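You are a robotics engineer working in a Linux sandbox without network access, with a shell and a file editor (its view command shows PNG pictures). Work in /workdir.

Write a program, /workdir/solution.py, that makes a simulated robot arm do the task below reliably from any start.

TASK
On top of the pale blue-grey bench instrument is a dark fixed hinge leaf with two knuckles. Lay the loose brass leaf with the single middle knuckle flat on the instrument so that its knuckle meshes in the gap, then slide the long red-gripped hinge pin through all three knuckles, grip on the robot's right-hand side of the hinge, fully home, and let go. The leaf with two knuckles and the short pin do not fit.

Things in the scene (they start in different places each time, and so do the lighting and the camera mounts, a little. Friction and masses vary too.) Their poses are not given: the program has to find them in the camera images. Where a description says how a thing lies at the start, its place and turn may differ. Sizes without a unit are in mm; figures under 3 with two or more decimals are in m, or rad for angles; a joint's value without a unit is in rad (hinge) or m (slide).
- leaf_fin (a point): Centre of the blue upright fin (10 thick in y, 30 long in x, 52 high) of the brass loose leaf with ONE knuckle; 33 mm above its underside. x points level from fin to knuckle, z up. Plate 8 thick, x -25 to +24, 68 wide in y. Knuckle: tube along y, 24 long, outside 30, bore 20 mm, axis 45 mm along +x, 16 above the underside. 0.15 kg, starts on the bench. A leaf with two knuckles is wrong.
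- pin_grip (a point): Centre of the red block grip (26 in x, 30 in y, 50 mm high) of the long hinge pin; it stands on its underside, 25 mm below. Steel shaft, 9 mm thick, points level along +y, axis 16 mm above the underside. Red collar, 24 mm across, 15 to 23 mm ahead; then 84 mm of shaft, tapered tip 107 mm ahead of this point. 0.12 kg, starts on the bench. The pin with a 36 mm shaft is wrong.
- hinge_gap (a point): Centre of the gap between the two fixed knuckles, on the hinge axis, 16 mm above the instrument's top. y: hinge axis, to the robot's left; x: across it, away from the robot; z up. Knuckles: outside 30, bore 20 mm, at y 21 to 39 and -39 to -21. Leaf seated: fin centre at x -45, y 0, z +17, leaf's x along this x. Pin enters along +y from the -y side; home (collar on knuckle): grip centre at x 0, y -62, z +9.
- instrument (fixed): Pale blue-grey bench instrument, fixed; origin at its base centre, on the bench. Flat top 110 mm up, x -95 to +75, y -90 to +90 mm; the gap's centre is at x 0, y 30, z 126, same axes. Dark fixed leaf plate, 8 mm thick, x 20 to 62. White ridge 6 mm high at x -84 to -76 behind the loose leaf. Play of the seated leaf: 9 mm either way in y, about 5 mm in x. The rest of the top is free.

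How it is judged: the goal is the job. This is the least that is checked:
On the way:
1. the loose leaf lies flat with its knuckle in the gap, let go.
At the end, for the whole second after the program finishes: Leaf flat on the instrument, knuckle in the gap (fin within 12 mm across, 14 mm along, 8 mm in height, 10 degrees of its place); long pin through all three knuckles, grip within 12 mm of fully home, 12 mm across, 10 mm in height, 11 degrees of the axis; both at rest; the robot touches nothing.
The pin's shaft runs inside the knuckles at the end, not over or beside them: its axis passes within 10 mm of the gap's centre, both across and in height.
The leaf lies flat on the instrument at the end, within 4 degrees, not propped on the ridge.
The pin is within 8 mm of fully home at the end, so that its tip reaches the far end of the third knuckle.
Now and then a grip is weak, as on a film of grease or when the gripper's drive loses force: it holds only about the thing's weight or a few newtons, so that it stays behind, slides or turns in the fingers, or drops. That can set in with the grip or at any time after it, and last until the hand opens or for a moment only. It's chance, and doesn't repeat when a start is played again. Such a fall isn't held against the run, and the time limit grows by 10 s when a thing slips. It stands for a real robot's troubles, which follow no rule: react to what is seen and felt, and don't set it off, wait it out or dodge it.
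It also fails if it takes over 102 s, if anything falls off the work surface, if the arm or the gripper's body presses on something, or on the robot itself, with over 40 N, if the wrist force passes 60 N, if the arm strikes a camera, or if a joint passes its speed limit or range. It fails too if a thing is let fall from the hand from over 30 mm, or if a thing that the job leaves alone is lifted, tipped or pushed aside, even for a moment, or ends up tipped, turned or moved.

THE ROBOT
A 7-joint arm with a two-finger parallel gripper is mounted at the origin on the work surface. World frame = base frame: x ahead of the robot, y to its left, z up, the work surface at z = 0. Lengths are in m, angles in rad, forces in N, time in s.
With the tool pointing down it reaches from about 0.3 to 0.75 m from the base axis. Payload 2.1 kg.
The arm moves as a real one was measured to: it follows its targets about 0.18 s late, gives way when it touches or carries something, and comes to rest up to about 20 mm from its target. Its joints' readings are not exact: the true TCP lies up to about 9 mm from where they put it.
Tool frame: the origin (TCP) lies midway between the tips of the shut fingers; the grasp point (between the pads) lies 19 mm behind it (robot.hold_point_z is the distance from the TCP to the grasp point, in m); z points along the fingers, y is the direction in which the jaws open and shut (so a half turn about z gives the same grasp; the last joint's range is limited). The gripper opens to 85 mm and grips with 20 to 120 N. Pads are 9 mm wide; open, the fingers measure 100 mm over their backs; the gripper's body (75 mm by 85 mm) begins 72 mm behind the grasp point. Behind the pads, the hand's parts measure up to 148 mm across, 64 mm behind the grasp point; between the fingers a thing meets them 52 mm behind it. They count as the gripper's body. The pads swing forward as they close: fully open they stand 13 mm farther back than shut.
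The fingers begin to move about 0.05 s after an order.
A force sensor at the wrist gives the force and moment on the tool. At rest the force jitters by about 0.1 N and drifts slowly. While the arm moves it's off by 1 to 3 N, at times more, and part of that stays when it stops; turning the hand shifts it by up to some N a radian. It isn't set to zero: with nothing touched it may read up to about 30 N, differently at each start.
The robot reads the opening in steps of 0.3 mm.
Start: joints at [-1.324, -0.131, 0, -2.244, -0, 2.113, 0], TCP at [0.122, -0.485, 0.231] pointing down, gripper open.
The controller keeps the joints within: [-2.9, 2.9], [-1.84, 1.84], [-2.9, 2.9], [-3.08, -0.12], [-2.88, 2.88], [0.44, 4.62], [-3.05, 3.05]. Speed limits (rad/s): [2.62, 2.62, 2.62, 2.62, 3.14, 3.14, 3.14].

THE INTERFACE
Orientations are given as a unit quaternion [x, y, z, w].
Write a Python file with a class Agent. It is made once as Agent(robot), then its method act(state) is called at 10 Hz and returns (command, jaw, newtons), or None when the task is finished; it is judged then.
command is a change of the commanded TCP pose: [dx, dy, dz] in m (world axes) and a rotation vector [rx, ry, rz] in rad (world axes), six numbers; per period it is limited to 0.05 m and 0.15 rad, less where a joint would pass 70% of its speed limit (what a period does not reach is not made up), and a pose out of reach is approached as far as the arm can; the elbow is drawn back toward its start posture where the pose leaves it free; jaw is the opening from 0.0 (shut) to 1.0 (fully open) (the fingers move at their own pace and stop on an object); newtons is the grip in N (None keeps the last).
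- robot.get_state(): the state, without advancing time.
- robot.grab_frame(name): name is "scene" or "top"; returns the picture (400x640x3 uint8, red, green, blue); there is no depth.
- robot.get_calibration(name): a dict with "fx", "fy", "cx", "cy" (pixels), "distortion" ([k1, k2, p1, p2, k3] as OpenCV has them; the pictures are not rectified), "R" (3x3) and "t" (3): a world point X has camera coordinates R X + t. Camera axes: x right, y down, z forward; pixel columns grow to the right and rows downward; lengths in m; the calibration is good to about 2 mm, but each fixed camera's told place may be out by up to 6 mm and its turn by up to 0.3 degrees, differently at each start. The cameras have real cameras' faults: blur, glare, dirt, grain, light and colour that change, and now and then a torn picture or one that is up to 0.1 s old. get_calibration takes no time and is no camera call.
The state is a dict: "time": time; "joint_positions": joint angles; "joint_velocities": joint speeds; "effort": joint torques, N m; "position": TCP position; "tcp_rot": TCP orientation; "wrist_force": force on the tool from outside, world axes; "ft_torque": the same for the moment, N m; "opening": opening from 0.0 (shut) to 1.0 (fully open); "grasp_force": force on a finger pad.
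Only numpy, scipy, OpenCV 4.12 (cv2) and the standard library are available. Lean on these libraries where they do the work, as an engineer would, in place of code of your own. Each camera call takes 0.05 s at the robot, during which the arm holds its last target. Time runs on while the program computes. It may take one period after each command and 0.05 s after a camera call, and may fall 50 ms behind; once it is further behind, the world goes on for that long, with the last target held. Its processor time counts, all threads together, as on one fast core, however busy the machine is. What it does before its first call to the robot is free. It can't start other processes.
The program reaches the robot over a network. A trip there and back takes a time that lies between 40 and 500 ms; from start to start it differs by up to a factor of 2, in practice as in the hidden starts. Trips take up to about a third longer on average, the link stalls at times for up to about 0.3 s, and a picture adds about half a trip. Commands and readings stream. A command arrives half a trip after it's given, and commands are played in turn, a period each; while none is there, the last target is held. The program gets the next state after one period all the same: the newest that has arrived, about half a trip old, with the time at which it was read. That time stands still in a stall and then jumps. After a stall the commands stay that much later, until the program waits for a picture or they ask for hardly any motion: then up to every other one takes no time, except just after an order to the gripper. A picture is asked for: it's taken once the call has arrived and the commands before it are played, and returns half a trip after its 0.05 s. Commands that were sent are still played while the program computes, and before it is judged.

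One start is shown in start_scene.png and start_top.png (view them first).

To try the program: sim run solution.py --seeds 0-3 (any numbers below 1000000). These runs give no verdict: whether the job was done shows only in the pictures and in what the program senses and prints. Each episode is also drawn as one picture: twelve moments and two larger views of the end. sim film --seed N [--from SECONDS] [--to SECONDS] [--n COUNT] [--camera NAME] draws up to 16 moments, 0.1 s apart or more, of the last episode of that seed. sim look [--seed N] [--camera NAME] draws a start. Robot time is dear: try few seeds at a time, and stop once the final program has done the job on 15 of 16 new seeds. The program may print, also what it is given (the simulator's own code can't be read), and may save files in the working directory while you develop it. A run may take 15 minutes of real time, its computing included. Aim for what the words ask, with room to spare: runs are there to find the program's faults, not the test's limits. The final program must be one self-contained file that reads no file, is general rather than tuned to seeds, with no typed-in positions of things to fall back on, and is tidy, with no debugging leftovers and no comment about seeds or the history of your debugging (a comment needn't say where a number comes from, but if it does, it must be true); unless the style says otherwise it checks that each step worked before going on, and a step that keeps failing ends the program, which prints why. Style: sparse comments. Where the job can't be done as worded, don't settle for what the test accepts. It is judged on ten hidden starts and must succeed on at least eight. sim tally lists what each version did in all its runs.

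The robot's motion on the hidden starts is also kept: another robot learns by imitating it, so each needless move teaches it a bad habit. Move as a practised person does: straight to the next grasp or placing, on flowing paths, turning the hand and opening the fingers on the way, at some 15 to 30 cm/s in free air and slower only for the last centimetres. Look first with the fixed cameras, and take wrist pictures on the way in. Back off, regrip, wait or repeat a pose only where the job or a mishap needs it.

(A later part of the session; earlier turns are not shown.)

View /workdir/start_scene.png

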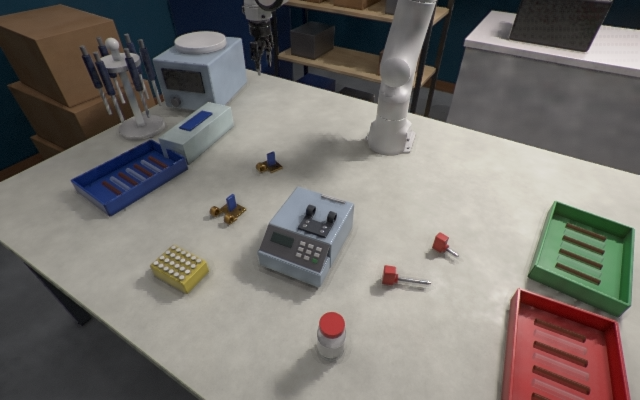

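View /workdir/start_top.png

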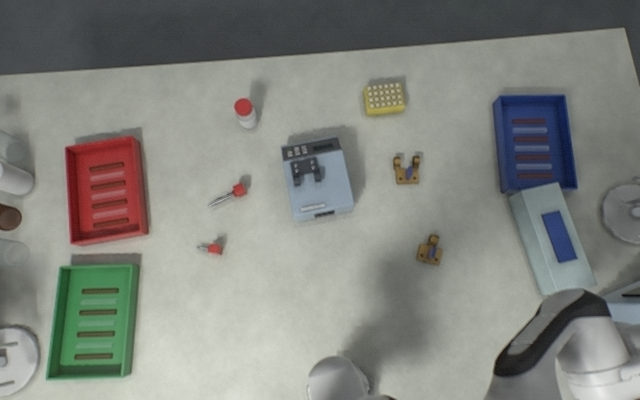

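```bash
cd /workdir; cat > solution.py <<'E'
"""Lay the loose hinge leaf in its gap and slide the long pin home.

Things are found by drawing their models over the pictures. The arm hides its work from the
top camera, so hand and load are followed with the scene camera and a Kalman filter.
"""
from collections import deque
from functools import lru_cache

import cv2
import numpy as np
from scipy import ndimage
from scipy.optimize import least_squares
from scipy.spatial import ConvexHull
from scipy.spatial.transform import Rotation

cv2.setNumThreads(1)

MM = 1e-3
X, Y, Z = np.eye(3)
TOP = 110 * MM
PERIOD = 0.1
STROKE = 85 * MM
GRIP_FORCE = 70
CRUISE = 0.26
TURN_SPEED = 1.1
GOOD_MATCH = 0.75


class Mishap(Exception):
    """A step went wrong and is worth another try."""


class Failure(Exception):
    """The job can't go on."""


# ---------------------------------------------------------------- poses

def pose(p=(0, 0, 0), R=np.eye(3)):
    T = np.eye(4)
    T[:3, :3], T[:3, 3] = R, p
    return T


def turn(rotvec):
    return cv2.Rodrigues(np.asarray(rotvec, float))[0]


def apply(T, points):
    return np.asarray(points) @ T[:3, :3].T + T[:3, 3]


def nudge(T, twist):
    """Shift T and turn it about its own origin, in world axes."""
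    return pose(T[:3, 3] + twist[:3], turn(twist[3:]) @ T[:3, :3])


def between(A, B):
    return np.r_[B[:3, 3] - A[:3, 3], Rotation.from_matrix(B[:3, :3] @ A[:3, :3].T).as_rotvec()]


def moved(T, offset):
    return pose(T[:3, 3] + offset, T[:3, :3])


def mm(x, y, z):
    return np.array([x, y, z]) * MM


inv, norm = np.linalg.inv, np.linalg.norm
HALF_TURN = pose(R=np.diag([-1., -1, 1]))
DOWN = np.diag([1., -1, -1])


# ---------------------------------------------------------------- shapes, in mm

def box(colour, x, y, z):
    corners = np.array([[a, b, c] for a in x for b in y for c in z], float)
    sides = [(0, 1, 3, 2), (4, 6, 7, 5), (0, 4, 5, 1), (2, 3, 7, 6), (0, 2, 6, 4), (1, 5, 7, 3)]
    return [(corners[list(side)], (colour, i)) for i, side in enumerate(sides)]


def circle(radius, n):
    angles = 2 * np.pi * np.arange(n) / n
    return radius * np.cos(angles), radius * np.sin(angles)


def rod(colour, x, y, z, radius, bore=0, tip=None, n=12):
    """A cylinder, tube or cone along y."""
    def ring(r, at):
        c, s = circle(r, n)
        return np.stack([x + c, np.full(n, at), z + s], 1)
    a, b = ring(radius, y[0]), ring(tip or radius, y[1])
    faces = [(np.array([a[i - 1], b[i - 1], b[i], a[i]]), (colour, 10 + i // 2)) for i in range(n)]
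    if colour != 'steel':
        faces += [(a, (colour, 2)), (b[::-1], (colour, 3))]
    if bore:
        faces += [(ring(bore, y[0]), (colour, 'bore')), (ring(bore, y[1])[::-1], (colour, 'bore'))]
    return faces


def spot(colour, x, y, z, radius):
    c, s = circle(radius, 8)
    return [(np.stack([x + c, y + s, np.full(8, z)], 1), (colour, 'spot'))]


def link(a, b, width, thickness):
    """A black bar between two points of the y-z plane."""
    length = norm(b - a)
    s, c = (b - a) / length
    R = np.array([[1, 0, 0], [0, c, s], [0, -s, c]])
    bar = box('black', (-width / 2, width / 2), (-thickness / 2, thickness / 2), (-thickness / 3, length + thickness / 3))
    return [(corners @ R.T + [0, *a], ('black', 0)) for corners, _ in bar]


# Brightness, which shadows upset, counts for less than the two colour differences.
OPPONENT = np.array([[0.13, 0.13, 0.13], [0.7, -0.7, 0], [0.4, 0.4, -0.8]], np.float32)
COLOURS = dict(bench=(185, 185, 185), brass=(140, 100, 40), blue=(45, 55, 140), red=(170, 50, 50),
               steel=(130, 130, 135), case=(140, 160, 180), dark=(60, 60, 65), white=(200, 200, 200),
               hole=(50, 35, 20), panel=(90, 90, 95), black=(45, 45, 45))


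def nominal(names):
    return (np.array([COLOURS[name] for name in names], np.float32) / 185) @ OPPONENT.T


class Shape:
    """Convex solids in layers; seen from above, a layer covers those before it."""

    def __init__(self, *layers, origin=(0, 0, 0), outlined=True):
        self.outlined = outlined
        self.faces, self.solids, shades, points, count = [], [], [], [], 0
        for level, layer in enumerate(layers):
            for solid in layer:
                first = len(self.faces)
                for corners, shade in solid:
                    if shade not in shades:
                        shades.append(shade)
                    self.faces.append((slice(count, count + len(corners)), shades.index(shade)))
                    points.append((corners - origin) * MM)
                    count += len(corners)
                self.solids.append((level, np.vstack(points[first:]).mean(0), range(first, len(self.faces))))
        self.points = np.vstack(points)
        first, second, third = (np.array([p[i] for p in points]) for i in range(3))
        self.anchors, self.normals = first, np.cross(second - first, third - second)
        self.colours = nominal(colour for colour, _ in shades)


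KNUCKLE_PAIR = ((-39, -21), (21, 39))


def leaf_shape(knuckles):
    plate = box('brass', (-25, 24), (-34, 34), (0, 8)) + spot('hole', -10, -22, 8, 4) + spot('hole', -10, 22, 8, 4)
    necks = [box('brass', (24, 36), y, (0, 8)) for y in knuckles]
    tubes = [rod('brass', 45, y, 16, 15, bore=10) for y in knuckles]
    return Shape([plate] + necks, tubes + [box('blue', (-15, 15), (-5, 5), (8, 59))], origin=(0, 0, 33))


def pin_shape(with_shaft):
    solids = [box('red', (-13, 13), (-15, 15), (0, 50)), rod('red', 0, (15, 23), 16, 12)]
    if with_shaft:
        solids.append(rod('steel', 0, (23, 99), 16, 4.5, n=8) + rod('steel', 0, (99, 107), 16, 4.5, tip=2, n=8))
    return Shape([], solids, origin=(0, 0, 25))


def instrument_shape():
    """Its top and front panel, about the centre of the gap."""
    def on_panel(shade, down, y):
        corners = ((down[0], y[0]), (down[1], y[0]), (down[1], y[1]), (down[0], y[1]))
        return [(np.array([[72.5 + 58.5 * s, at, 109.7 - 39.5 * s] for s, at in corners]), shade)]
    panel = on_panel(('panel', 0), (0, 1), (-118, 58)) + on_panel(('dark', 'display'), (0.22, 0.58), (-95.4, -35.3))
    for row, col in np.ndindex(3, 3):
        s, y = 0.28 + 0.21 * row, -10.3 + 22 * col
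        panel += on_panel(('white', 'green' if row + col == 4 else 'key'), (s - 0.06, s + 0.06), (y - 6.3, y + 6.3))
    plate = box('dark', (20, 62), (-39, 39), (110, 118))
    for x in (33, 49):
        plate += spot('white', x, -24, 119, 4.8) + spot('white', x, 24, 119, 4.8)
    return Shape([box('case', (-95, 75), (-120, 60), (0, 110))[5:]], [panel],
                 [box('dark', (9, 20), y, (110, 118)) for y in KNUCKLE_PAIR],
                 [plate, box('white', (-84, -76), (-35, 35), (110, 116))],
                 [rod('dark', 0, y, 126, 15, bore=10) for y in KNUCKLE_PAIR], origin=(0, 0, 126), outlined=False)


@lru_cache
def finger_shape(opening):
    """One finger with its linkage and half of the palm, in the tool frame."""
    out = opening / 2 - 5.7
    ahead = np.sqrt(57.5 ** 2 - out ** 2)
    swing = 0.58 - np.arctan2(out, ahead)
    root, drive = np.array([13.2, -116.2]), np.array([30.6, -120.8])
    joint = root + [out, ahead]
    heel, crank = joint + [18, -5.5], drive + 31.7 * np.array([np.cos(swing), np.sin(swing)])
    pad = box('steel', (-5.4, 5.4), (opening / 2, opening / 2 + 6.3), (ahead - 100, ahead - 57.2))
    return Shape([[(corners, ('black', 0)) for corners, _ in box('black', (-18, 18), (0, 27), (-130, -93))],
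                  link(drive, crank, 10, 7), link(root, joint, 24.3, 10.6)],
                 [pad], [link(joint + [3, 0], joint + [3, 36.3], 12.8, 3.8), link(joint, heel, 15.7, 9.5),
                         link(crank, heel, 25.3, 9.2)])


LEAF, WRONG_LEAF = leaf_shape([(-12, 12)]), leaf_shape(KNUCKLE_PAIR)
PIN, PIN_GRIP = pin_shape(True), pin_shape(False)
INSTRUMENT = instrument_shape()
WRIST = Shape([box('black', (-40, 40), (-44, 44), (-220, -112)), box('black', (0, 105), (-55, 55), (-200, -135))])


# ---------------------------------------------------------------- drawing and fitting

FINE = 4
BLUR = 0.85


def soften(image, sigma):
    return cv2.GaussianBlur(image, (0, 0), sigma, borderType=cv2.BORDER_REPLICATE).reshape(image.shape)


class Camera:
    def __init__(self, cal):
        self.K = np.array([[cal['fx'], 0, cal['cx']], [0, cal['fy'], cal['cy']], [0, 0, 1]])
        self.distortion = np.asarray(cal['distortion'], float)
        self.R = np.asarray(cal['R'], float)
        self.eye = -self.R.T @ cal['t']

    def project(self, points):
        local = (np.reshape(points, (-1, 3)) - self.eye) @ self.R.T
        x, y = local[:, 0] / local[:, 2], local[:, 1] / local[:, 2]
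        k1, k2, p1, p2, k3 = self.distortion
        r = x * x + y * y
        gain = 1 + r * (k1 + r * (k2 + r * k3))
        u = x * gain + 2 * p1 * x * y + p2 * (r + 2 * x * x)
        v = y * gain + 2 * p2 * x * y + p1 * (r + 2 * y * y)
        return np.stack([u * self.K[0, 0] + self.K[0, 2], v * self.K[1, 1] + self.K[1, 2]], 1)

    def at_height(self, uv, z):
        xy = cv2.undistortPoints(np.array([[uv]], float), self.K, self.distortion)[0, 0]
        ray = self.R.T @ [*xy, 1]
        return self.eye + ray * (z - self.eye[2]) / ray[2]

    def across(self, point):
        """Two directions square to the line of sight."""
        return np.linalg.svd([point - self.eye])[2][1:]

    def window(self, points, margin):
        uv = self.project(points)
        low = np.clip(np.floor(uv.min(0)) - margin, 0, (632, 392)).astype(int)
        high = np.clip(np.ceil(uv.max(0)) + margin, low + 8, (640, 400)).astype(int)
        return np.s_[low[1]:high[1], low[0]:high[0]]

    def paint(self, items, window, ranks=None):
        """Number each subpixel by the shade that the (shape, pose) items show there, or 0."""
        rows, cols = window
        queue, first_shade = [], 1
        for i, (shape, T) in enumerate(items):
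            uv = (self.project(apply(T, shape.points)) - (cols.start, rows.start) + 0.5) * FINE - 0.5
            uv = np.round(uv * 16).astype(np.int32)
            eye = (self.eye - T[:3, 3]) @ T[:3, :3]
            facing = np.einsum('ij,ij->i', shape.normals, eye - shape.anchors) > 0
            for level, centre, faces in shape.solids:
                order = ranks[i] if ranks and ranks[i] is not None else level * np.sign(eye[2])
                queue.append((order, -norm(centre - eye), [(uv[shape.faces[f][0]], first_shade + shape.faces[f][1])
                                                           for f in faces if facing[f]]))
            first_shade += len(shape.colours)
        canvas = np.zeros(((rows.stop - rows.start) * FINE, (cols.stop - cols.start) * FINE), np.uint8)
        for _, _, polygons in sorted(queue, key=lambda entry: entry[:2]):
            for corners, shade in polygons:
                cv2.fillConvexPoly(canvas, corners, shade, cv2.LINE_8, 4)
        return canvas

    def silhouette(self, shape, T, window):
        return self.paint([(shape, T)], window)[FINE // 2::FINE, FINE // 2::FINE] > 0


class View:
    """A picture in opponent colours, scaled so that the bench is neutral."""

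    def __init__(self, camera, frame):
        self.camera = camera
        bench = frame[camera.window([[x, y, 0] for x in (0.3, 0.7) for y in (-0.35, 0.35)], 0)]
        white = np.median(bench[::4, ::4].reshape(-1, 3), axis=0)
        self.image = soften(cv2.transform(frame.astype(np.float32), OPPONENT / white), 0.6)
        self.backdrop = None

    def sample(self, values, points):
        uv = self.camera.project(points).reshape(*points.shape[:2], 2).astype(np.float32)
        return cv2.remap(values, uv, None, cv2.INTER_LINEAR, borderMode=cv2.BORDER_REPLICATE)

    def tint(self, colour):
        light, a, b = cv2.split(self.image)
        if colour == 'red':
            amount = a - 0.6 * abs(b - 0.55 * a)
        elif colour == 'brass':
            amount = b - 0.7 * abs(a - 0.35 * b) - 0.5 * abs(a)
        else:
            amount = -b - 0.12
        return np.maximum(amount / (light + 0.2), 0)


class Patch:
    """Compares a view with shapes drawn in whatever shades suit the view best."""

    def __init__(self, view, items, ranks=None, hidden_by=None):
        self.camera, self.ranks = view.camera, ranks
        self.shapes = [shape for shape, _ in items]
        self.window = self.camera.window(np.vstack([apply(T, shape.points) for shape, T in items]), 7)
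        self.image = view.image[self.window]
        height, width, _ = self.image.shape
        self.cells = (np.arange(height * FINE)[:, None] // FINE * width + np.arange(width * FINE) // FINE).ravel()
        self.seen = np.ones(height * width, np.float32)
        if hidden_by:
            self.seen[self.camera.silhouette(*hidden_by, self.window).ravel()] = 0
        self.behind = np.zeros_like(self.image)
        if view.backdrop is not None:
            behind = view.backdrop[self.window]
            clear = self.paint([T for _, T in items]).reshape(height * FINE, -1)[::FINE, ::FINE] == 0
            self.behind = behind * np.median(self.image[clear, 0] / (behind[clear, 0] + 1e-3))
        ground = np.median((self.image - self.behind).reshape(-1, 3), axis=0)
        self.expected = np.vstack([ground] + [shape.colours for shape in self.shapes])

    def paint(self, poses):
        return self.camera.paint(list(zip(self.shapes, poses)), self.window, self.ranks).ravel()

    def compare(self, poses):
        height, width, _ = self.image.shape
        count, outlined = len(self.expected), self.shapes[0].outlined
        share = np.bincount(self.cells * count + self.paint(poses), minlength=height * width * count)
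        share = soften(share.reshape(height, width, count).astype(np.float32) / FINE ** 2, BLUR)
        clear = share[..., :1]
        near = np.minimum(soften(1 - clear, 2.0) * 12, 1) if outlined else np.maximum(1 - 10 * clear, 0)
        self.trust = near = near.ravel() * self.seen
        self.share, target = share.reshape(-1, count), (self.image - clear * self.behind).reshape(-1, 3)
        for _ in range(2):
            weighted = self.share.T * self.trust
            self.palette = np.linalg.solve(weighted @ self.share + 0.3 * np.eye(count, dtype=np.float32),
                                           weighted @ target + 0.3 * self.expected)
            self.error = target - self.share @ self.palette
            if not outlined:
                trust = self.trust.reshape(height, width, 1)
                haze = soften(self.error.reshape(height, width, 3) * trust, 4) / (soften(trust, 4) + 1e-3)
                self.error -= haze.reshape(-1, 3)
            self.misfit = np.sum(self.error ** 2, 1)
            self.noise = max(self.trust @ self.misfit / (self.trust.sum() + 1e-6), 1e-4)
            self.trust = near / (1 + self.misfit / (3 * self.noise))
        self.contrast = np.sum(((self.image - self.behind).reshape(-1, 3) - self.palette[0]) ** 2, 1)

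    def match(self, item=0):
        """How well an item explains the picture around it, in about its own colours: 1 at best."""
        first = 1 + sum(len(shape.colours) for shape in self.shapes[:item])
        shades = slice(first, first + len(self.shapes[item].colours))
        cover = self.share[:, shades]
        near = np.minimum(soften(cover.sum(1).reshape(self.image.shape[:2]), 2.0) * 12, 1).ravel() * self.seen
        return 1 - near @ self.misfit / (near @ self.contrast + 1e-6)

    def hue(self):
        """How nearly the fitted colours of the first item are those expected: 1 at best."""
        shades = slice(1, 1 + len(self.shapes[0].colours))
        area = (self.seen @ self.share[:, shades])[:, None]
        seen, expected = self.palette[shades, 1:], self.expected[shades, 1:]
        power = np.sum(area * expected ** 2) + 1e-6
        return np.sum(area * seen * expected) / np.sqrt(power * max(np.sum(area * seen ** 2), 0.04 * power))

    def slope(self, before, after):
        """The change in the drawing from one set of poses to another."""
        a, b = self.paint(before), self.paint(after)
        changed = np.flatnonzero(a != b)
        a, b, cells = a[changed], b[changed], self.cells[changed]
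        change = self.palette[b] - self.palette[a] + ((b == 0) * 1. - (a == 0))[:, None] * self.behind.reshape(-1, 3)[cells]
        total = np.stack([np.bincount(cells, channel, len(self.seen)) for channel in change.T], 1)
        return soften(total.reshape(self.image.shape).astype(np.float32) / FINE ** 2, BLUR).ravel()


def shifts(axes, spread=0.02, items=(0,)):
    return [(items, np.r_[axis, 0, 0, 0], spread, 1.2 * MM) for axis in axes]


def spins(axes, spread=0.5, items=(0,)):
    return [(items, np.r_[0, 0, 0, axis], spread, 0.02) for axis in axes]


ON_SURFACE = shifts([X, Y]) + spins([Z])


def refine(patches, poses, freedoms, rounds=8):
    """Gauss-Newton on the poses. A freedom is: the items it moves, its twist, its spread, a small step."""
    def stepped(amounts):
        return [nudge(T, sum((a * f[1] for a, f in zip(amounts, freedoms) if i in f[0]), np.zeros(6)))
                for i, T in enumerate(poses)]
    prior, small = np.diag([f[2] ** -2.0 for f in freedoms]), np.array([f[3] for f in freedoms])
    total, step = np.zeros(len(freedoms)), np.inf
    for _ in range(rounds):
        for patch in patches:
            patch.compare(stepped(total))
        if np.max(abs(step) / small) > 1:
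            slopes = [np.array([patch.slope(stepped(total - d), stepped(total + d)) for d in np.diag(small)])
                      / (2 * small[:, None]) for patch in patches]
        H, g = prior.copy(), -prior @ total
        for patch, J in zip(patches, slopes):
            weighted = J * np.repeat(patch.trust, 3) / (6 * patch.noise)
            H += weighted @ J.T
            g += weighted @ patch.error.ravel()
        step = 1.3 * np.linalg.solve(H, g)
        total += step
        if np.max(abs(step) / small) < 0.2:
            break
    return stepped(total)


def fit_each(views, shape, poses, freedoms=ON_SURFACE):
    """Fit a shape in each view on its own; the mean match and the poses."""
    patches = [Patch(view, [(shape, T)]) for view, T in zip(views, poses)]
    poses = [refine([patch], [T], freedoms)[0] for patch, T in zip(patches, poses)]
    return np.mean([patch.match() for patch in patches]), poses


# ---------------------------------------------------------------- finding things

def find_instrument(views):
    """Correlate its dark hinge and panel with the views as seen from straight above."""
    half = 120
    offsets = np.arange(-half, half + 1) * 4 * MM
    centre = np.array([0.5, 0, TOP + 5 * MM])
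    grid = centre + np.stack(np.meshgrid(offsets, offsets, [0]), -1)[:, :, 0]
    plan = sum(view.sample(view.image[..., 0].copy(), grid) for view in views)
    x, y = np.meshgrid(np.arange(-60, 97, 4), np.arange(-112, 57, 4))
    plate = (x > 20) & (x < 62) & (abs(y) < 39)
    knuckles = (x > -15) & (x <= 20) & (abs(abs(y) - 30) < 9)
    template = soften(np.float32(plate | knuckles | (x > 75)), 1.0)
    plan, template = plan - soften(plan, 5), soften(template, 5) - template
    found = []
    for yaw in range(-48, 49, 6):
        warp = cv2.getRotationMatrix2D((half, half), yaw, 1)
        score = cv2.matchTemplate(cv2.warpAffine(plan, warp, plan.shape), template, cv2.TM_CCOEFF_NORMED)
        _, best, _, (col, row) = cv2.minMaxLoc(score)
        R = turn(np.radians(yaw) * Z)
        found.append((best, pose(centre + R @ ([offsets[col], offsets[row], 0] + mm(-x.min(), -y.min(), 11)), R)))
    score, T = max(found, key=lambda f: f[0])
    return fit_each(views, INSTRUMENT, [T] * len(views))[1] if score > 0.35 else None


def blobs(views, marks, level, count):
    """Places within reach where small marks of (colour, height, size) lie above a level."""
    cell = 5 * MM
    grid = np.stack(np.meshgrid(np.arange(0.2, 0.8, cell), np.arange(-0.55, 0.55, cell), [level]), -1)[:, :, 0]
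    score = 1
    for colour, height, size in marks:
        for view in views:
            plan = view.sample(view.tint(colour), grid + height * Z)
            plan = cv2.morphologyEx(plan, cv2.MORPH_TOPHAT, np.ones((19, 19), np.uint8))
            score = score * np.sqrt(soften(plan, size / cell) + 1e-4)
    peaks = np.flatnonzero((score == ndimage.maximum_filter(score, 11)) & (score > 0.02 * score.max()))
    return grid.reshape(-1, 3)[peaks[np.argsort(-score.flat[peaks])][:count]]


def correlate(views, shape, T):
    """Slide a shape's colours over each view; the mean score and each view's best pose."""
    palette = np.vstack([np.zeros(3, np.float32), shape.colours])[:, 1:]
    score, poses, points = 0, [], apply(T, shape.points[::3])
    for view in views:
        camera = view.camera
        inner, outer = camera.window(points, 3), camera.window(points, 10)
        fine = np.take(palette, camera.paint([(shape, T)], inner), axis=0)
        template = soften(cv2.resize(fine, None, fx=1 / FINE, fy=1 / FINE, interpolation=cv2.INTER_AREA), 1.0)
        scores = cv2.matchTemplate(view.image[outer][..., 1:].copy(), template, cv2.TM_CCOEFF_NORMED)
        _, best, _, (col, row) = cv2.minMaxLoc(scores)
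        slide = (outer[1].start + col - inner[1].start, outer[0].start + row - inner[0].start)
        poses.append(pose(camera.at_height(camera.project(T[:3, 3])[0] + slide, T[2, 3]), T[:3, :3]))
        score += best / len(views)
    return score, poses


def best_turn(views, shape, point, step):
    return max((correlate(views, shape, pose(point, turn(yaw * Z))) for yaw in np.radians(np.arange(0, 360, step))),
               key=lambda f: f[0])


def find_leaves(views, level=0.0):
    """Each leaf that lies flat on a level, best first: whether it has one knuckle, and its pose in each view."""
    found = []
    for point in blobs(views, [('brass', 8 * MM, 20 * MM), ('blue', 35 * MM, 8 * MM)], level, 3):
        tries = [(*best_turn(views, shape, point + 33 * MM * Z, 20), shape) for shape in (LEAF, WRONG_LEAF)]
        score, poses, shape = max(tries, key=lambda f: f[0])
        if score > 0.7:
            match, poses = fit_each(views, shape, poses)
            found.append((match, shape is LEAF, poses))
    return [f[1:] for f in sorted(found, key=lambda f: -f[0]) if f[0] > 0.8]


def shaft_trace(view, point, rotations):
    """How much thin detail shows along the shaft of a pin at a point, for each rotation."""
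    line = np.array([mm(0, y, -9) for y in range(32, 102, 5)])
    points = point + np.einsum('nij,kj->nki', rotations, line)
    window = view.camera.window(points, 8)
    light = np.log(np.maximum(view.image[window][..., 0], 0) + 0.05)
    detail = np.zeros(view.image.shape[:2], np.float32)
    detail[window] = soften(abs(light - ndimage.median_filter(light, 11)), 0.8)
    detail[cv2.dilate(view.tint('red'), None, iterations=2) > 0.08] = 0
    trace = np.sqrt(view.sample(detail, points))
    return trace - np.median(trace)


def find_pins(views, level=0.0):
    """Each pin that stands on a level, longest first: whether it's long, and its pose in each view."""
    rotations = Rotation.from_euler('z', np.arange(0, 360, 1.5)[:, None], degrees=True).as_matrix()
    found = []
    for point in blobs(views, [('red', 30 * MM, 8 * MM)], level, 3):
        score, poses = best_turn(views, PIN_GRIP, point + 25 * MM * Z, 45)
        if score < 0.72:
            continue
        trace = np.mean([shaft_trace(view, T[:3, 3], rotations) for view, T in zip(views, poses)], axis=0)
        near, far = trace[:, :5].mean(1), trace[:, 7:].mean(1)
        i = np.argmax(near + np.minimum(near, far))
        match, poses = fit_each(views, PIN_GRIP, [pose(T[:3, 3], rotations[i]) for T in poses], shifts([X, Y]))
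        if match > 0.65:
            found.append((far[i], far[i] > 0.06, poses))
    return [f[1:] for f in sorted(found, key=lambda f: -f[0])]


def align_cameras(cameras, sightings):
    """Correct the cameras so that they agree on things of known height; the things' poses."""
    pixels = [np.vstack([camera.project(poses[i][:3, 3]) for poses in sightings]) for i, camera in enumerate(cameras)]
    told = [(camera.R, camera.eye) for camera in cameras]
    start = np.mean(sightings, axis=1)[:, :3, 3]
    spread = np.tile([3 * MM] * 3 + [0.0025] * 3, len(cameras))

    def arrange(x):
        for camera, (R, eye), error in zip(cameras, told, (x[:len(spread)] * spread).reshape(-1, 6)):
            camera.R, camera.eye = R @ turn(error[3:]), eye + error[:3]
        return start + np.pad(x[len(spread):].reshape(-1, 2), ((0, 0), (0, 1))) * MM

    def residuals(x):
        points = arrange(x)
        return np.concatenate([x[:len(spread)]] + [(c.project(points) - uv).ravel() / 0.25 for c, uv in zip(cameras, pixels)])

    points = arrange(least_squares(residuals, np.zeros(len(spread) + 2 * len(start)), loss='soft_l1', max_nfev=8).x)
    return [pose(p, Rotation.from_matrix([T[:3, :3] for T in poses]).mean().as_matrix())
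            for p, poses in zip(points, sightings)]


# ---------------------------------------------------------------- the arm

LINKS = [(0, 0.333, 0), (0, 0, -1), (0, 0.316, 1), (0.0825, 0, 1), (-0.0825, 0.384, -1), (0, 0, 1), (0.088, 0, 1)]
FLANGE, TOOL = 0.107, 0.2984
JOINT_STIFFNESS = np.diag([40., 30, 50, 25, 35, 25, 10])
FLANGE_STIFFNESS = np.diag([400.] * 3 + [15.] * 3)
FRICTION = np.array([0.7, 1.2, 0.7, 0.8, 0.6, 0.5, 0.4])
SAG = np.array([-0.5, -1.6, 0.5, 0.85, -0.05, 0, 0])


def kinematics(q):
    """The TCP's pose, and the Jacobians of the TCP and of the flange."""
    T, frames = np.eye(4), []
    for (a, d, twist), angle in zip(LINKS, q):
        ca, sa, c, s = 1 - abs(twist), twist, np.cos(angle), np.sin(angle)
        T = T @ [[c, -s, 0, a], [s * ca, c * ca, -sa, -sa * d], [s * sa, c * sa, ca, ca * d], [0, 0, 0, 1]]
        frames.append(T)
    axes, origins = np.array(frames)[:, :3, 2], np.array(frames)[:, :3, 3]
    jacobians = [np.vstack([np.cross(axes, apply(T, length * Z) - origins).T, axes.T]) for length in (TOOL, FLANGE)]
    return T @ pose(TOOL * Z), *jacobians


class Servo:
    """Makes the soft, sticky arm follow a path: friction is fed forward and the rest integrated out."""

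    def __init__(self, q):
        self.q = np.array(q, float)
        self.sent, self.J, _ = kinematics(q)
        self.trail = deque([self.sent] * 6, maxlen=6)
        self.trim, self.sliding = np.zeros(6), np.zeros(7)

    def drift(self, actual):
        """The error from the nearest point of the recent path, whatever the delay just is."""
        errors = np.array([between(actual, T) for T in list(self.trail)[:-1]])
        errors = np.vstack([errors[:-1] + s * np.diff(errors, axis=0) for s in np.linspace(0, 1, 12)])
        return errors[np.argmin(norm(errors * [1, 1, 1, 0.1, 0.1, 0.1], axis=1))]

    def jump(self, aim):
        """Take up a new aim without counting the change as motion."""
        for _ in range(2):
            T, J, _ = kinematics(self.q)
            self.q += np.linalg.pinv(J) @ between(T, nudge(aim, self.trim))
        self.trail.extend([aim] * 6)

    def command(self, aim, actual, load, integrate):
        if integrate:
            error, limit = self.drift(actual), np.repeat([4 * MM, 0.02], 3)
            error -= np.clip(error, -limit / 10, limit / 10)
            speed = norm(between(self.trail[0], aim)[:3]) / (6 * PERIOD)
            self.trim += 0.25 / (1 + (speed / 0.08) ** 2) * np.clip(error, -limit, limit)
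            self.trim = np.clip(self.trim, -4 * limit, 4 * limit)
        lead = 0.7 * between(self.trail[-1], aim)
        self.trail.append(aim)
        aim, before = nudge(aim, self.trim), self.q.copy()
        for elbow_pull in (0.085, 0):
            T, self.J, flange = kinematics(self.q)
            inverse = np.linalg.pinv(self.J)
            self.q += inverse @ between(T, aim) - elbow_pull * self.q[2] * (np.eye(7) - inverse @ self.J)[2]
        self.sliding = np.clip(self.sliding + np.clip((self.q - before) / 0.002, -1, 1), -1, 1)
        torque = SAG + FRICTION * self.sliding + load * self.J[2]
        give = self.J @ np.linalg.solve(JOINT_STIFFNESS + flange.T @ FLANGE_STIFFNESS @ flange, torque)
        change = between(self.sent, nudge(aim, give + lead))
        change /= max(1, norm(change[:3]) / 0.045, norm(change[3:]) / 0.145)
        self.sent = nudge(self.sent, change)
        return change


class Belief:
    """Kalman filter on the joints' zero errors, the cameras' offset and a part's place in the hand."""

    def __init__(self):
        self.x = np.zeros(13)
        self.P = np.diag([0.004] * 7 + [3 * MM] * 3 + [1] * 3) ** 2

    def error(self, J):
        return J[:3] @ self.x[:7] + self.x[7:10]

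    def wander(self):
        self.P[7:10, 7:10] += np.eye(3) * (0.6 * MM) ** 2

    def take(self, place):
        self.x[10:], self.P[10:], self.P[:, 10:] = place, 0, 0
        self.P[10:, 10:] = np.diag(mm(10, 0.5, 10)) ** 2

    def observe(self, q, point, directions, spread, in_hand):
        """The TCP, or the part in the hand, is at a point as far as these directions go."""
        T, J, _ = kinematics(q)
        H = directions @ np.c_[J[:3], np.eye(3), T[:3, :3] * in_hand]
        gain = self.P @ H.T @ inv(H @ self.P @ H.T + spread ** 2 * np.eye(len(H)))
        self.x += gain @ (directions @ (point - T[:3, 3]) - H @ self.x)
        self.P -= gain @ H @ self.P


# ---------------------------------------------------------------- the job

class Part:
    def __init__(self, name, shape, finder, grasp, width, height, weight, place):
        self.name, self.shape, self.finder, self.grasp = name, shape, finder, grasp
        self.width, self.height, self.weight, self.place = width, height, weight, place
        self.pose = None


GAP = 47 * MM
SEAT, HOME = mm(-45, 0, 17), mm(0, -62, 9)
PIN_TIP = mm(0, 107, -9)
PIN_START_Y = -157 * MM
PIN_PARKING = mm(45, -82, 9)
CLUTTER = 62 * MM


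class Agent:
    def __init__(self, robot):
        self.robot = robot
        self.leaf = Part('leaf', LEAF, find_leaves, pose(mm(1, 0, -12), DOWN), 10 * MM, 33 * MM, 1.5, SEAT)
        self.pin = Part('pin', PIN, find_pins, pose(mm(0, 0, -12), turn(np.pi / 2 * Z) @ DOWN), 26 * MM, 25 * MM, 1.2, HOME)
        self.belief = Belief()
        self.jaw, self.held, self.held_turn, self.loaded = STROKE, None, None, False
        self.steps = self.job()

    def act(self, state):
        self.state = state
        try:
            return next(self.steps), self.jaw / STROKE, GRIP_FORCE
        except StopIteration:
            return None
        except Failure as reason:
            print('Stopped:', reason)
            return None

    def job(self):
        self.servo = Servo(self.state['joint_positions'])
        self.aim, self.rest_force = self.servo.sent, np.array(self.state['wrist_force'])
        self.survey()
        for part, work, done in ((self.leaf, self.lay_leaf, self.leaf_seated), (self.pin, self.fit_pin, self.pin_home)):
            for tries_left in range(4, -1, -1):
                try:
                    yield from work()
                    break
                except Mishap as mishap:
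                    print(f'Mishap with the {part.name}: {mishap}')
                    yield from self.recover(part)
                    if done():
                        break
                    if not tries_left:
                        raise Failure(f'the {part.name} keeps going wrong: {mishap}')
        if not self.leaf_seated():
            raise Failure('the leaf has left its seat')
        print('Done: the leaf is seated and the pin is home.')

    # ---- what is known

    def hand(self):
        T, J, _ = kinematics(self.state['joint_positions'])
        return moved(T, self.belief.error(J))

    def in_hand(self):
        return pose(self.belief.x[10:], self.held_turn)

    def carried(self):
        return self.hand() @ self.in_hand()

    def to_carry(self, T):
        """The hand's pose that puts the part at T, given in the hinge's frame."""
        return self.hinge @ T @ inv(self.in_hand())

    def at_hinge(self, T):
        return inv(self.hinge) @ T

    def misplacement(self, part):
        return between(pose(part.place), self.at_hinge(part.pose))

    def leaf_seated(self):
        off = self.misplacement(self.leaf)
        bore = apply(self.at_hinge(self.leaf.pose), mm(45, 0, -17))
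        return np.all(abs(bore) < mm(5.5, 10, 4)) and abs(off[0]) < 7 * MM and norm(off[3:]) < np.radians(7)

    def pin_home(self):
        return np.all(abs(self.misplacement(self.pin)[:3]) < mm(8, 4.5, 5))

    def pin_threaded(self):
        off = self.misplacement(self.pin)
        return abs(off[0]) < 9 * MM and abs(off[2]) < 6 * MM and -70 * MM < off[1] < 6 * MM and norm(off[3:]) < 0.2

    def force(self):
        return self.state['wrist_force'] - self.rest_force

    def opening(self):
        return self.state['opening'] * STROKE

    def holding(self):
        return self.held is not None and self.opening() > self.held.width - 4 * MM

    def firm(self):
        return self.state['grasp_force'] > GRIP_FORCE / 2

    def observe(self, point, directions, spread, in_hand):
        before = self.belief.error(self.servo.J)
        self.belief.observe(self.state['joint_positions'], point, directions, spread, in_hand)
        self.aim = moved(self.aim, self.belief.error(self.servo.J) - before)

    # ---- looking

    def look(self, name):
        frame = self.robot.grab_frame(name)
        self.state = self.robot.get_state()
        view = View(self.cameras[name], frame)
        view.backdrop = self.backdrops.get(name)
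        return view

    def survey(self):
        self.backdrops = {}
        for _ in range(4):
            self.cameras = {name: Camera(self.robot.get_calibration(name)) for name in ('scene', 'top')}
            views = [self.look(name) for name in self.cameras]
            hinge, leaves, pins = find_instrument(views), find_leaves(views), find_pins(views)
            leaves.sort(key=lambda found: not found[0])
            missing = [name for name, seen in (('instrument', hinge), ('leaf', leaves and leaves[0][0]),
                                               ('long pin', pins and pins[0][0])) if not seen]
            if not missing:
                break
        else:
            raise Failure('could not find the ' + ' or the '.join(missing))
        sightings = [hinge] + [poses for _, poses in leaves[:1] + pins[:1] + leaves[1:2] + pins[1:2]]
        self.hinge, self.leaf.pose, self.pin.pose, *self.spares = align_cameras([v.camera for v in views], sightings)
        for name, view in zip(self.cameras, views):
            self.backdrops[name] = self.without_parts(view)

    def without_parts(self, view):
        backdrop = view.image.copy()
        for part in (self.leaf, self.pin):
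            window = view.camera.window(apply(part.pose, part.shape.points), 8)
            covered = ndimage.binary_dilation(view.camera.silhouette(part.shape, part.pose, window), iterations=3)
            backdrop[window][covered] = np.median(backdrop[window][~covered], axis=0)
        return backdrop

    def fit_with_hand(self, view, shape, T, freedoms):
        """Fit a part and the fingers together; the match, the part's pose and the hand's."""
        hand, finger = self.hand(), finger_shape(round(self.opening() / MM))
        ranks = (2, 0.5) if (view.camera.eye - hand[:3, 3]) @ hand[:3, 1] > 0 else (0.5, 2)
        items = [(shape, T), (finger, hand), (finger, hand @ HALF_TURN)]
        patch = Patch(view, items, (None, *ranks), hidden_by=(WRIST, hand))
        freedoms = freedoms + shifts(view.camera.across(hand[:3, 3]), items=(1, 2))
        T, hand, _ = refine([patch], [T for _, T in items], freedoms, rounds=10)
        self.patch = patch
        return min(patch.match(), patch.hue()), T, hand

    def look_in_hand(self, level=None):
        """Measure where the hand and its load are; level is that of the surface the load still rests on."""
        part, hand = self.held, self.hand()
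        expected = self.carried()
        for attempt in range(3):
            view = self.look('scene')
            across = view.camera.across(expected[:3, 3])
            freedoms = shifts(across) + spins([hand[:3, 1]], 0.2 if level is None else 0.003)
            guess = self.best_slip(view) if attempt else expected
            match, T, seen_hand = self.fit_with_hand(view, part.shape, guess, freedoms)
            if match > GOOD_MATCH:
                break
        else:
            raise Mishap('it is not to be seen between the fingers')
        hand, expected = self.hand(), self.carried()
        slip = between(expected, T) - between(hand, seen_hand)
        if level is None and (norm(across @ slip[:3]) > 2.5 * MM or norm(slip[3:]) > np.radians(2.5)):
            self.held_turn = hand[:3, :3].T @ T[:3, :3]
            self.belief.take(self.belief.x[10:] * [1, 0, 1])
            slipped = True
        else:
            slipped = False
        self.belief.wander()
        self.observe(seen_hand[:3, 3], view.camera.across(seen_hand[:3, 3]), 0.8 * MM, False)
        self.observe(T[:3, 3], across, 0.5 * MM, True)
        if level is not None:
            self.observe((level + part.height) * Z, Z[None], 0.5 * MM, True)
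        return slipped

    def best_slip(self, view):
        """The pose, of those a part can slide or turn to in the fingers, that suits the view best."""
        hand, place = self.hand(), self.in_hand()
        pivot = pose(-18 * MM * Z)
        tries = [correlate([view], self.held.shape, hand @ pose(slide * Z) @ pivot @ pose(R=turn(angle * Y)) @ inv(pivot) @ place)
                 for slide in (0, 15 * MM) for angle in np.radians(np.arange(-75, 76, 15))]
        return max(tries, key=lambda f: f[0])[1][0]

    def look_at_rest(self, part, view):
        """Measure a part that has just been let go on the instrument."""
        T = self.at_hinge(part.pose)
        T = self.hinge @ pose([*T[:2, 3], part.place[2]], turn(np.arctan2(T[1, 0], T[0, 0]) * Z))
        shape, freedoms = (LEAF, ON_SURFACE) if part is self.leaf else (PIN_GRIP, shifts([X, Y]))
        match, T, _ = self.fit_with_hand(view, shape, T, freedoms)
        if match > GOOD_MATCH:
            part.pose = T
        return match > GOOD_MATCH

    # ---- moving

    def step(self, aim):
        self.aim = aim
        reading = moved(aim, -self.belief.error(self.servo.J))
        load = self.held.weight if self.loaded else 0
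        free = norm(self.force()) < 3.5
        return self.servo.command(reading, kinematics(self.state['joint_positions'])[0], load, free)

    def wait(self, periods, until=lambda: False):
        for _ in range(periods):
            if until():
                return
            yield np.zeros(6)

    def follow(self, legs, until):
        """Follow (pose, speed) legs with blended corners; True if stopped early."""
        start, knots, times = self.aim, [np.zeros(6)], [0]
        for T, speed in legs:
            knots.append(between(start, T))
            leg = knots[-1] - knots[-2]
            times.append(times[-1] + max(norm(leg[:3]) / speed, norm(leg[3:]) / TURN_SPEED, 1e-3))
        blend = np.array([1, 2, 3, 3, 2, 1]) / 12
        clock = np.arange(2 - len(blend), times[-1] / PERIOD + len(blend)) * PERIOD
        for twist in np.transpose([np.convolve(np.interp(clock, times, axis), blend, 'valid') for axis in np.transpose(knots)]):
            yield self.step(nudge(start, twist))
            if until():
                return True
        return False

    def in_trouble(self):
        """Checked each period in free air."""
        if norm(self.force()) > 10:
            self.yield_to_contact()
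            raise Mishap('the hand bumped into something')
        self.rest_force = self.rest_force + 0.15 * self.force()
        return self.dropped()

    def dropped(self):
        if self.held and not self.holding():
            raise Mishap('it slipped out of the fingers')
        return False

    def settle(self, tolerance):
        for count in range(12):
            error = between(self.hand(), self.aim)
            speed = norm(self.servo.J[:3] @ self.state['joint_velocities'])
            if speed < 0.012 and norm(error[:3]) < tolerance * (1 + count / 5):
                break
            yield self.step(self.aim)
            self.in_trouble()

    def yield_to_contact(self):
        self.aim = self.hand()
        self.servo.jump(kinematics(self.state['joint_positions'])[0])

    def press(self, legs, direction, threshold):
        """Follow legs until something pushes back; True if it did."""
        self.rest_force = np.array(self.state['wrist_force'])

        def touching():
            return self.dropped() or -self.force() @ direction > threshold or norm(self.force()) > 12
        if not (yield from self.follow(legs, touching)):
            yield from self.wait(4, touching)
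        touched = touching()
        if touched:
            self.yield_to_contact()
            yield self.step(self.aim)
        return touched

    def route(self, goal, rise, drop):
        """Legs of the lowest arch from here to above the goal that clears everything in between."""
        start, twist = self.aim, between(self.aim, goal)
        outline = mm(1, 1, 1) * [[x, y, 0] for x in (-8, 8) for y in (-32, 32)]
        if self.held:
            outline = np.vstack([outline, apply(self.in_hand(), self.held.shape.points[::5])])
        obstacles = [(mm(-95, -120, 0), mm(138, 60, 0), TOP), (mm(-15, -39, 0), mm(15, 39, 0), TOP + 31 * MM)]
        if self.held is not self.leaf and self.leaf.pose[2, 3] > TOP:
            fin = self.at_hinge(self.leaf.pose)[:3, 3]
            obstacles.append((fin - 15 * MM, fin + 15 * MM, TOP + 59 * MM))
        shares, heights = np.linspace(0, 1, 25), []
        for share in shares:
            T = nudge(start, share * twist)
            points, floor = apply(T, outline), np.full(len(outline), CLUTTER)
            local = apply(inv(self.hinge), points)[:, :2]
            for low, high, top in obstacles:
                over = np.all((local > low[:2] - 25 * MM) & (local < high[:2] + 25 * MM), axis=1)
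                floor[over] = np.maximum(floor[over], top)
            heights.append(T[2, 3] + np.max(floor + 22 * MM - points[:, 2]))
        heights[0], heights[-1] = max(heights[0], start[2, 3] + rise), max(heights[-1], goal[2, 3] + drop)
        hull = ConvexHull(np.vstack([np.c_[shares, heights], [[0, -1], [1, -1]]]))
        legs = []
        for i in sorted(v for v in hull.vertices if v < len(shares)):
            T = nudge(start, shares[i] * twist)
            T[2, 3] = heights[i]
            legs.append((T, CRUISE if i else 0.2))
        return legs

    def travel(self, goal, rise, drop, tolerance):
        if norm((goal - self.aim)[:2, 3]) < 20 * MM and norm(between(self.aim, goal)[3:]) < 0.3:
            legs = [(pose([*goal[:2, 3], max(self.aim[2, 3], goal[2, 3])], goal[:3, :3]), 0.08)]
        else:
            legs = self.route(goal, rise, drop)
        if legs[-1][0][2, 3] > goal[2, 3] + 25 * MM:
            legs.append((moved(goal, 25 * MM * Z), 0.16))
        yield from self.follow(legs + [(goal, 0.08)], self.in_trouble)
        yield from self.settle(tolerance)

    # ---- the steps

    def choose_grasp(self, part):
        """Of the two equal grasps, the one that keeps the last joint nearer its middle."""
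        def wrist_angle(T):
            bearing = np.arctan2(T[1, 3], T[0, 3]) - np.arctan2(T[1, 0], T[0, 0])
            return abs((bearing + np.pi) % (2 * np.pi) - np.pi)
        return min((part.grasp, part.grasp @ HALF_TURN),
                   key=lambda grasp: max(wrist_angle(part.pose @ grasp), wrist_angle(self.hinge @ grasp)))

    def pick(self, part):
        grasp = self.choose_grasp(part)
        self.jaw = GAP
        yield from self.travel(part.pose @ grasp, 0, 85 * MM, 2.5 * MM)
        for _ in range(3):
            self.jaw = 0
            yield from self.wait(9, self.firm)
            if abs(self.opening() - part.width) > 4 * MM:
                raise Mishap('the fingers did not close on it')
            hand = self.hand()
            self.held, self.held_turn = part, self.level_in_hand(hand, inv(grasp)[:3, :3], part.pose)
            self.belief.take(apply(inv(hand), part.pose[:3, 3]) * [1, 0, 1])
            self.look_in_hand(part.pose[2, 3] - part.height)
            if self.firm():
                self.loaded = True
                return
            print(f'The grip on the {part.name} is weak: gripping again.')
            part.pose, self.held, self.jaw = self.carried(), None, part.width + 14 * MM
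            yield from self.wait(5)
        raise Mishap('the grip stays weak')

    @staticmethod
    def level_in_hand(hand, ideal, T):
        """A gripped part turns square to the pads but keeps its tilt about the closing axis."""
        tilt = Rotation.from_matrix(hand[:3, :3].T @ T[:3, :3] @ ideal.T).as_rotvec()[1]
        return turn(tilt * Y) @ ideal

    def release(self):
        self.held.pose = self.carried()
        self.held, self.loaded, self.jaw = None, False, GAP
        yield from self.wait(3)

    def bring(self, T, drop):
        """Carry the part to T, in the hinge's frame, and see that it is really there."""
        yield from self.travel(self.to_carry(T), 60 * MM, drop, 3 * MM)
        if self.look_in_hand():
            print(f'The {self.held.name} has shifted in the fingers.')
            if norm(between(self.carried(), self.hinge @ T)[3:]) > np.radians(10):
                raise Mishap('it turned in the fingers')
            yield from self.travel(self.to_carry(T), 0, 0, 3 * MM)
            if self.look_in_hand():
                raise Mishap('it keeps shifting in the fingers')

    def lower(self, T):
        """Lower the part onto the instrument at T; how far above that it came to rest."""
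        goal = self.to_carry(T)
        height = self.aim[2, 3] - goal[2, 3]
        legs = [(moved(goal, max(height - 6 * MM, 8 * MM) * Z), 0.04), (moved(goal, 8 * MM * Z), 0.07),
                (moved(goal, -14 * MM * Z), 0.025)]
        if not (yield from self.press(legs, -Z, 3.0)):
            raise Mishap('it did not touch down')
        return self.hand()[2, 3] - goal[2, 3]

    def lay_leaf(self):
        yield from self.pick(self.leaf)
        for _ in range(3):
            yield from self.bring(pose(SEAT + 38 * MM * Z), 20 * MM)
            if (yield from self.lower(pose(SEAT))) < 5 * MM:
                break
            print('The leaf caught on the way down: lifting it again.')
        else:
            raise Mishap('it will not go down into the gap')
        self.observe((TOP + self.leaf.height) * Z, Z[None], 0.7 * MM, True)
        yield from self.release()
        if not any(self.look_at_rest(self.leaf, self.look('scene')) for _ in range(2)) or not self.leaf_seated():
            raise Mishap('it is not seated')

    def pin_at(self, y, offset):
        """The pin on its way in; its tip is on the axis while its grip rides high over the instrument's edge."""
        tilt = np.interp(y, [-125 * MM, -80 * MM], [np.radians(1.6), np.radians(0.4)])
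        R = turn(-tilt * X)
        return pose(offset + (y + PIN_TIP[1]) * Y - R @ PIN_TIP, R)

    def slide_in(self, offset):
        """Push the pin along the axis until it stops; how far short of home that is."""
        here = self.at_hinge(self.carried())[1, 3]
        stages = [(max(here + 3 * MM, PIN_START_Y + 5 * MM), 0.02), (-135 * MM, 0.035), (-80 * MM, 0.06), (HOME[1] + 24 * MM, 0.035)]
        legs = [(self.to_carry(self.pin_at(y, offset)), speed) for y, speed in stages if y >= stages[0][0]]
        yield from self.press(legs, self.hinge[:3, 1], 4.0)
        return HOME[1] - self.at_hinge(self.carried())[1, 3]

    def fit_pin(self):
        threaded = self.pin_threaded()
        yield from self.pick(self.pin)
        centre = apply(self.at_hinge(self.leaf.pose), mm(45, 0, -17))[0] / 2 * X
        if not threaded:
            yield from self.bring(self.pin_at(PIN_START_Y, centre), 30 * MM)
        for offset in (mm(0, 0, 0), mm(0, 0, 2), mm(4, 0, 1), mm(-4, 0, 1), mm(0, 0, -3), mm(0, 0, 5)):
            short = yield from self.slide_in(centre + offset)
            if short < 6 * MM:
                break
            print(f'The pin stopped {short / MM:.0f} mm short: easing back.')
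            back = moved(self.aim, -min(14 * MM, HOME[1] - short - PIN_START_Y + 4 * MM) * self.hinge[:3, 1])
            yield from self.follow([(back, 0.05)], self.dropped)
            yield from self.wait(3)
            self.rest_force = np.array(self.state['wrist_force'])
            if self.look_in_hand() and not self.firm():
                raise Mishap('the grip is too weak to push it')
        else:
            raise Mishap('it will not go through the knuckles')
        yield from self.release()
        self.rest_force = np.array(self.state['wrist_force'])
        yield from self.follow([(moved(self.aim, 75 * MM * Z), 0.18)], self.in_trouble)
        yield from self.wait(2)
        view = self.look('scene')
        self.look_at_rest(self.leaf, view)
        if not (self.look_at_rest(self.pin, view) or self.look_at_rest(self.pin, self.look('scene'))) or not self.pin_home():
            raise Mishap('it is not home')

    def recover(self, part):
        raise Failure('no recovery')
        yield
E
cat > dev/wrap.py <<'E'

# ======== development wrapper
import pickle as _pk, time as _tm
np.set_printoptions(suppress=True,precision=1,linewidth=200)
_Base=Agent
class _Robot:
    def __init__(s,r,a): s.r=r;s.a=a
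    def __getattr__(s,n): return getattr(s.r,n)
    def grab_frame(s,n):
        f=s.r.grab_frame(n);s.a.pics.append((n,f,s.r.get_state(),len(s.a.log)));return f
def _fmt(T): return np.r_[T[:3,3]*1e3,np.degrees(Rotation.from_matrix(T[:3,:3]).as_rotvec())]
class Agent(_Base):
    def __init__(s,r):
        s.log=[];s.pics=[];s.fits=[];s.cpu=0;super().__init__(_Robot(r,s));s.cal={n:r.get_calibration(n) for n in('scene','top')}
    def where(s):
        g=s.steps;o=[]
        while g is not None and g.gi_frame is not None: o.append(g.gi_code.co_name);g=g.gi_yieldfrom
        return o
    def act(s,st):
        try: c=super().act(st)
        except Exception:
            import traceback;print(traceback.format_exc());c=None
        if c is None:
            k=int(abs(s.cal['top']['t'][0])*1e6);print('log',k)
            _pk.dump(dict(log=s.log,pics=s.pics,cal=s.cal,fits=s.fits,hinge=getattr(s,'hinge',None)),open('/workdir/log/r%d.pkl'%k,'wb'));return None
        s.log.append(dict(st=st,aim=s.aim,hand=s.hand(),sent=s.servo.sent,trim=s.servo.trim.copy(),w=s.where(),F=s.force(),load=s.loaded,jaw=s.jaw))
        return s.tamper(c)
    def tamper(s,c): return c
    def fit_with_hand(s,view,shape,T,fr):
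        h=s.hand();t0=_tm.process_time();m,U,h2=super().fit_with_hand(view,shape,T,fr);p=s.patch
        s.fits.append((p.image,p.image-p.error.reshape(p.image.shape),p.trust))
        print('%.1f fit m%.2f hue%.2f'%(s.state['time'],p.match(),p.hue()),'dpart',np.r_[between(T,U)[:3]*1e3,np.degrees(norm(between(T,U)[3:]))],'dhand',between(h,h2)[:3]*1e3,'at',_fmt(s.at_hinge(U)),'%.2fs'%(_tm.process_time()-t0))
        return m,U,h2
    def lower(s,T):
        r=yield from super().lower(T);print('%.1f touch %.1f'%(s.state['time'],r*1e3),_fmt(s.at_hinge(s.carried())),'h',s.belief.x[10:]*1e3);return r
    def slide_in(s,o):
        r=yield from super().slide_in(o);print('%.1f short %.1f'%(s.state['time'],r*1e3),_fmt(s.at_hinge(s.carried())),'h',s.belief.x[10:]*1e3);return r
E
cat > dev/t3.py <<'E'
import sys,time;sys.path.insert(0,'..')
from solution import *
from common import load
from armsim import Sim
from a1 import plot
np.set_printoptions(suppress=True,precision=1,linewidth=200)
class R:
    def __init__(s,d):s.d=d
    def get_calibration(s,n):return s.d['cal'][n]
    def grab_frame(s,n):return s.d['im'][n][0]
    def get_state(s):return s.d['st']
D=load();rng=np.random.default_rng(0);res=[]
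for k,d in enumerate(D):
    a=Agent(R(d));a.state=d['st'];t0=time.process_time();a.survey()
    if len(sys.argv)>1: print(k,round(time.process_time()-t0,2),[np.r_[T[:2,3]*1e3,np.degrees(np.arctan2(T[1,0],T[0,0]))] for T in(a.hinge,a.leaf.pose,a.pin.pose)],len(a.spares))
    sim=Sim(np.array([.8,1.4,.8,.95,.72,.57,.48])*rng.uniform(.8,1.25,7),np.array([-.5,-1.6,.5,.85,-.05,0,0])*rng.uniform(.5,1.5,7),.085);age=rng.uniform(.1,.25)
    a.state=sim.state(0);a.servo=Servo(sim.q);a.aim=a.servo.sent;a.rest_force=np.zeros(3);L=[];out=[]
    def run(g):
        n=0;worst=0
        for c in g:
            sim.step(c);a.state=sim.state(age);n+=1;T=kinematics(sim.q)[0];L.append((T[:3,3],a.aim[:3,3],a.servo.drift(a.hand()),a.servo.trim.copy()))
        out.append(np.r_[n,between(kinematics(sim.q)[0],a.aim)[:3]*1e3])
    def hold(p,g): a.held=p;a.held_turn=inv(g)[:3,:3];a.belief.take(inv(g)[:3,3])
    g=a.choose_grasp(a.leaf);run(a.travel(a.leaf.pose@g,0,.085,.0025));run(a.wait(8));hold(a.leaf,g)
    run(a.travel(a.to_carry(pose(SEAT+.038*Z)),.06,.02,.003));run(a.wait(3));G=a.to_carry(pose(SEAT))
    run(a.follow([(moved(G,.032*Z),.04),(moved(G,.008*Z),.07),(G,.025)],lambda:0));a.leaf.pose=a.hinge@pose(SEAT);a.held=None;run(a.wait(6))
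    g=a.choose_grasp(a.pin);run(a.travel(a.pin.pose@g,0,.085,.0025));run(a.wait(8));hold(a.pin,g)
    run(a.travel(a.to_carry(a.pin_at(PIN_START_Y,0)),.06,.03,.003));run(a.wait(3));n0=len(L);run(a.slide_in(0))
    ins=np.array([apply(inv(a.hinge),l[0]) for l in L[n0:]])*1e3
    print(k,*[out[i] for i in(0,2,4,6,8)],'ins x',ins[6:,0].min().round(1),ins[6:,0].max().round(1),len(L))
    if k==1:
        p=np.array([l[0] for l in L]);t=np.arange(len(L))*.1
        plot([('p',p),('v',norm(np.diff(p,axis=0,prepend=p[:1]),axis=1)*10),('drift',np.array([l[2][:3] for l in L])*1e3),('driftR',np.degrees([l[2][3:] for l in L])),('trim',np.array([l[3][:3] for l in L])*1e3)],t,'../pics/r.png',[])
E
cd dev; OMP_NUM_THREADS=1 python3 t3.py v
```

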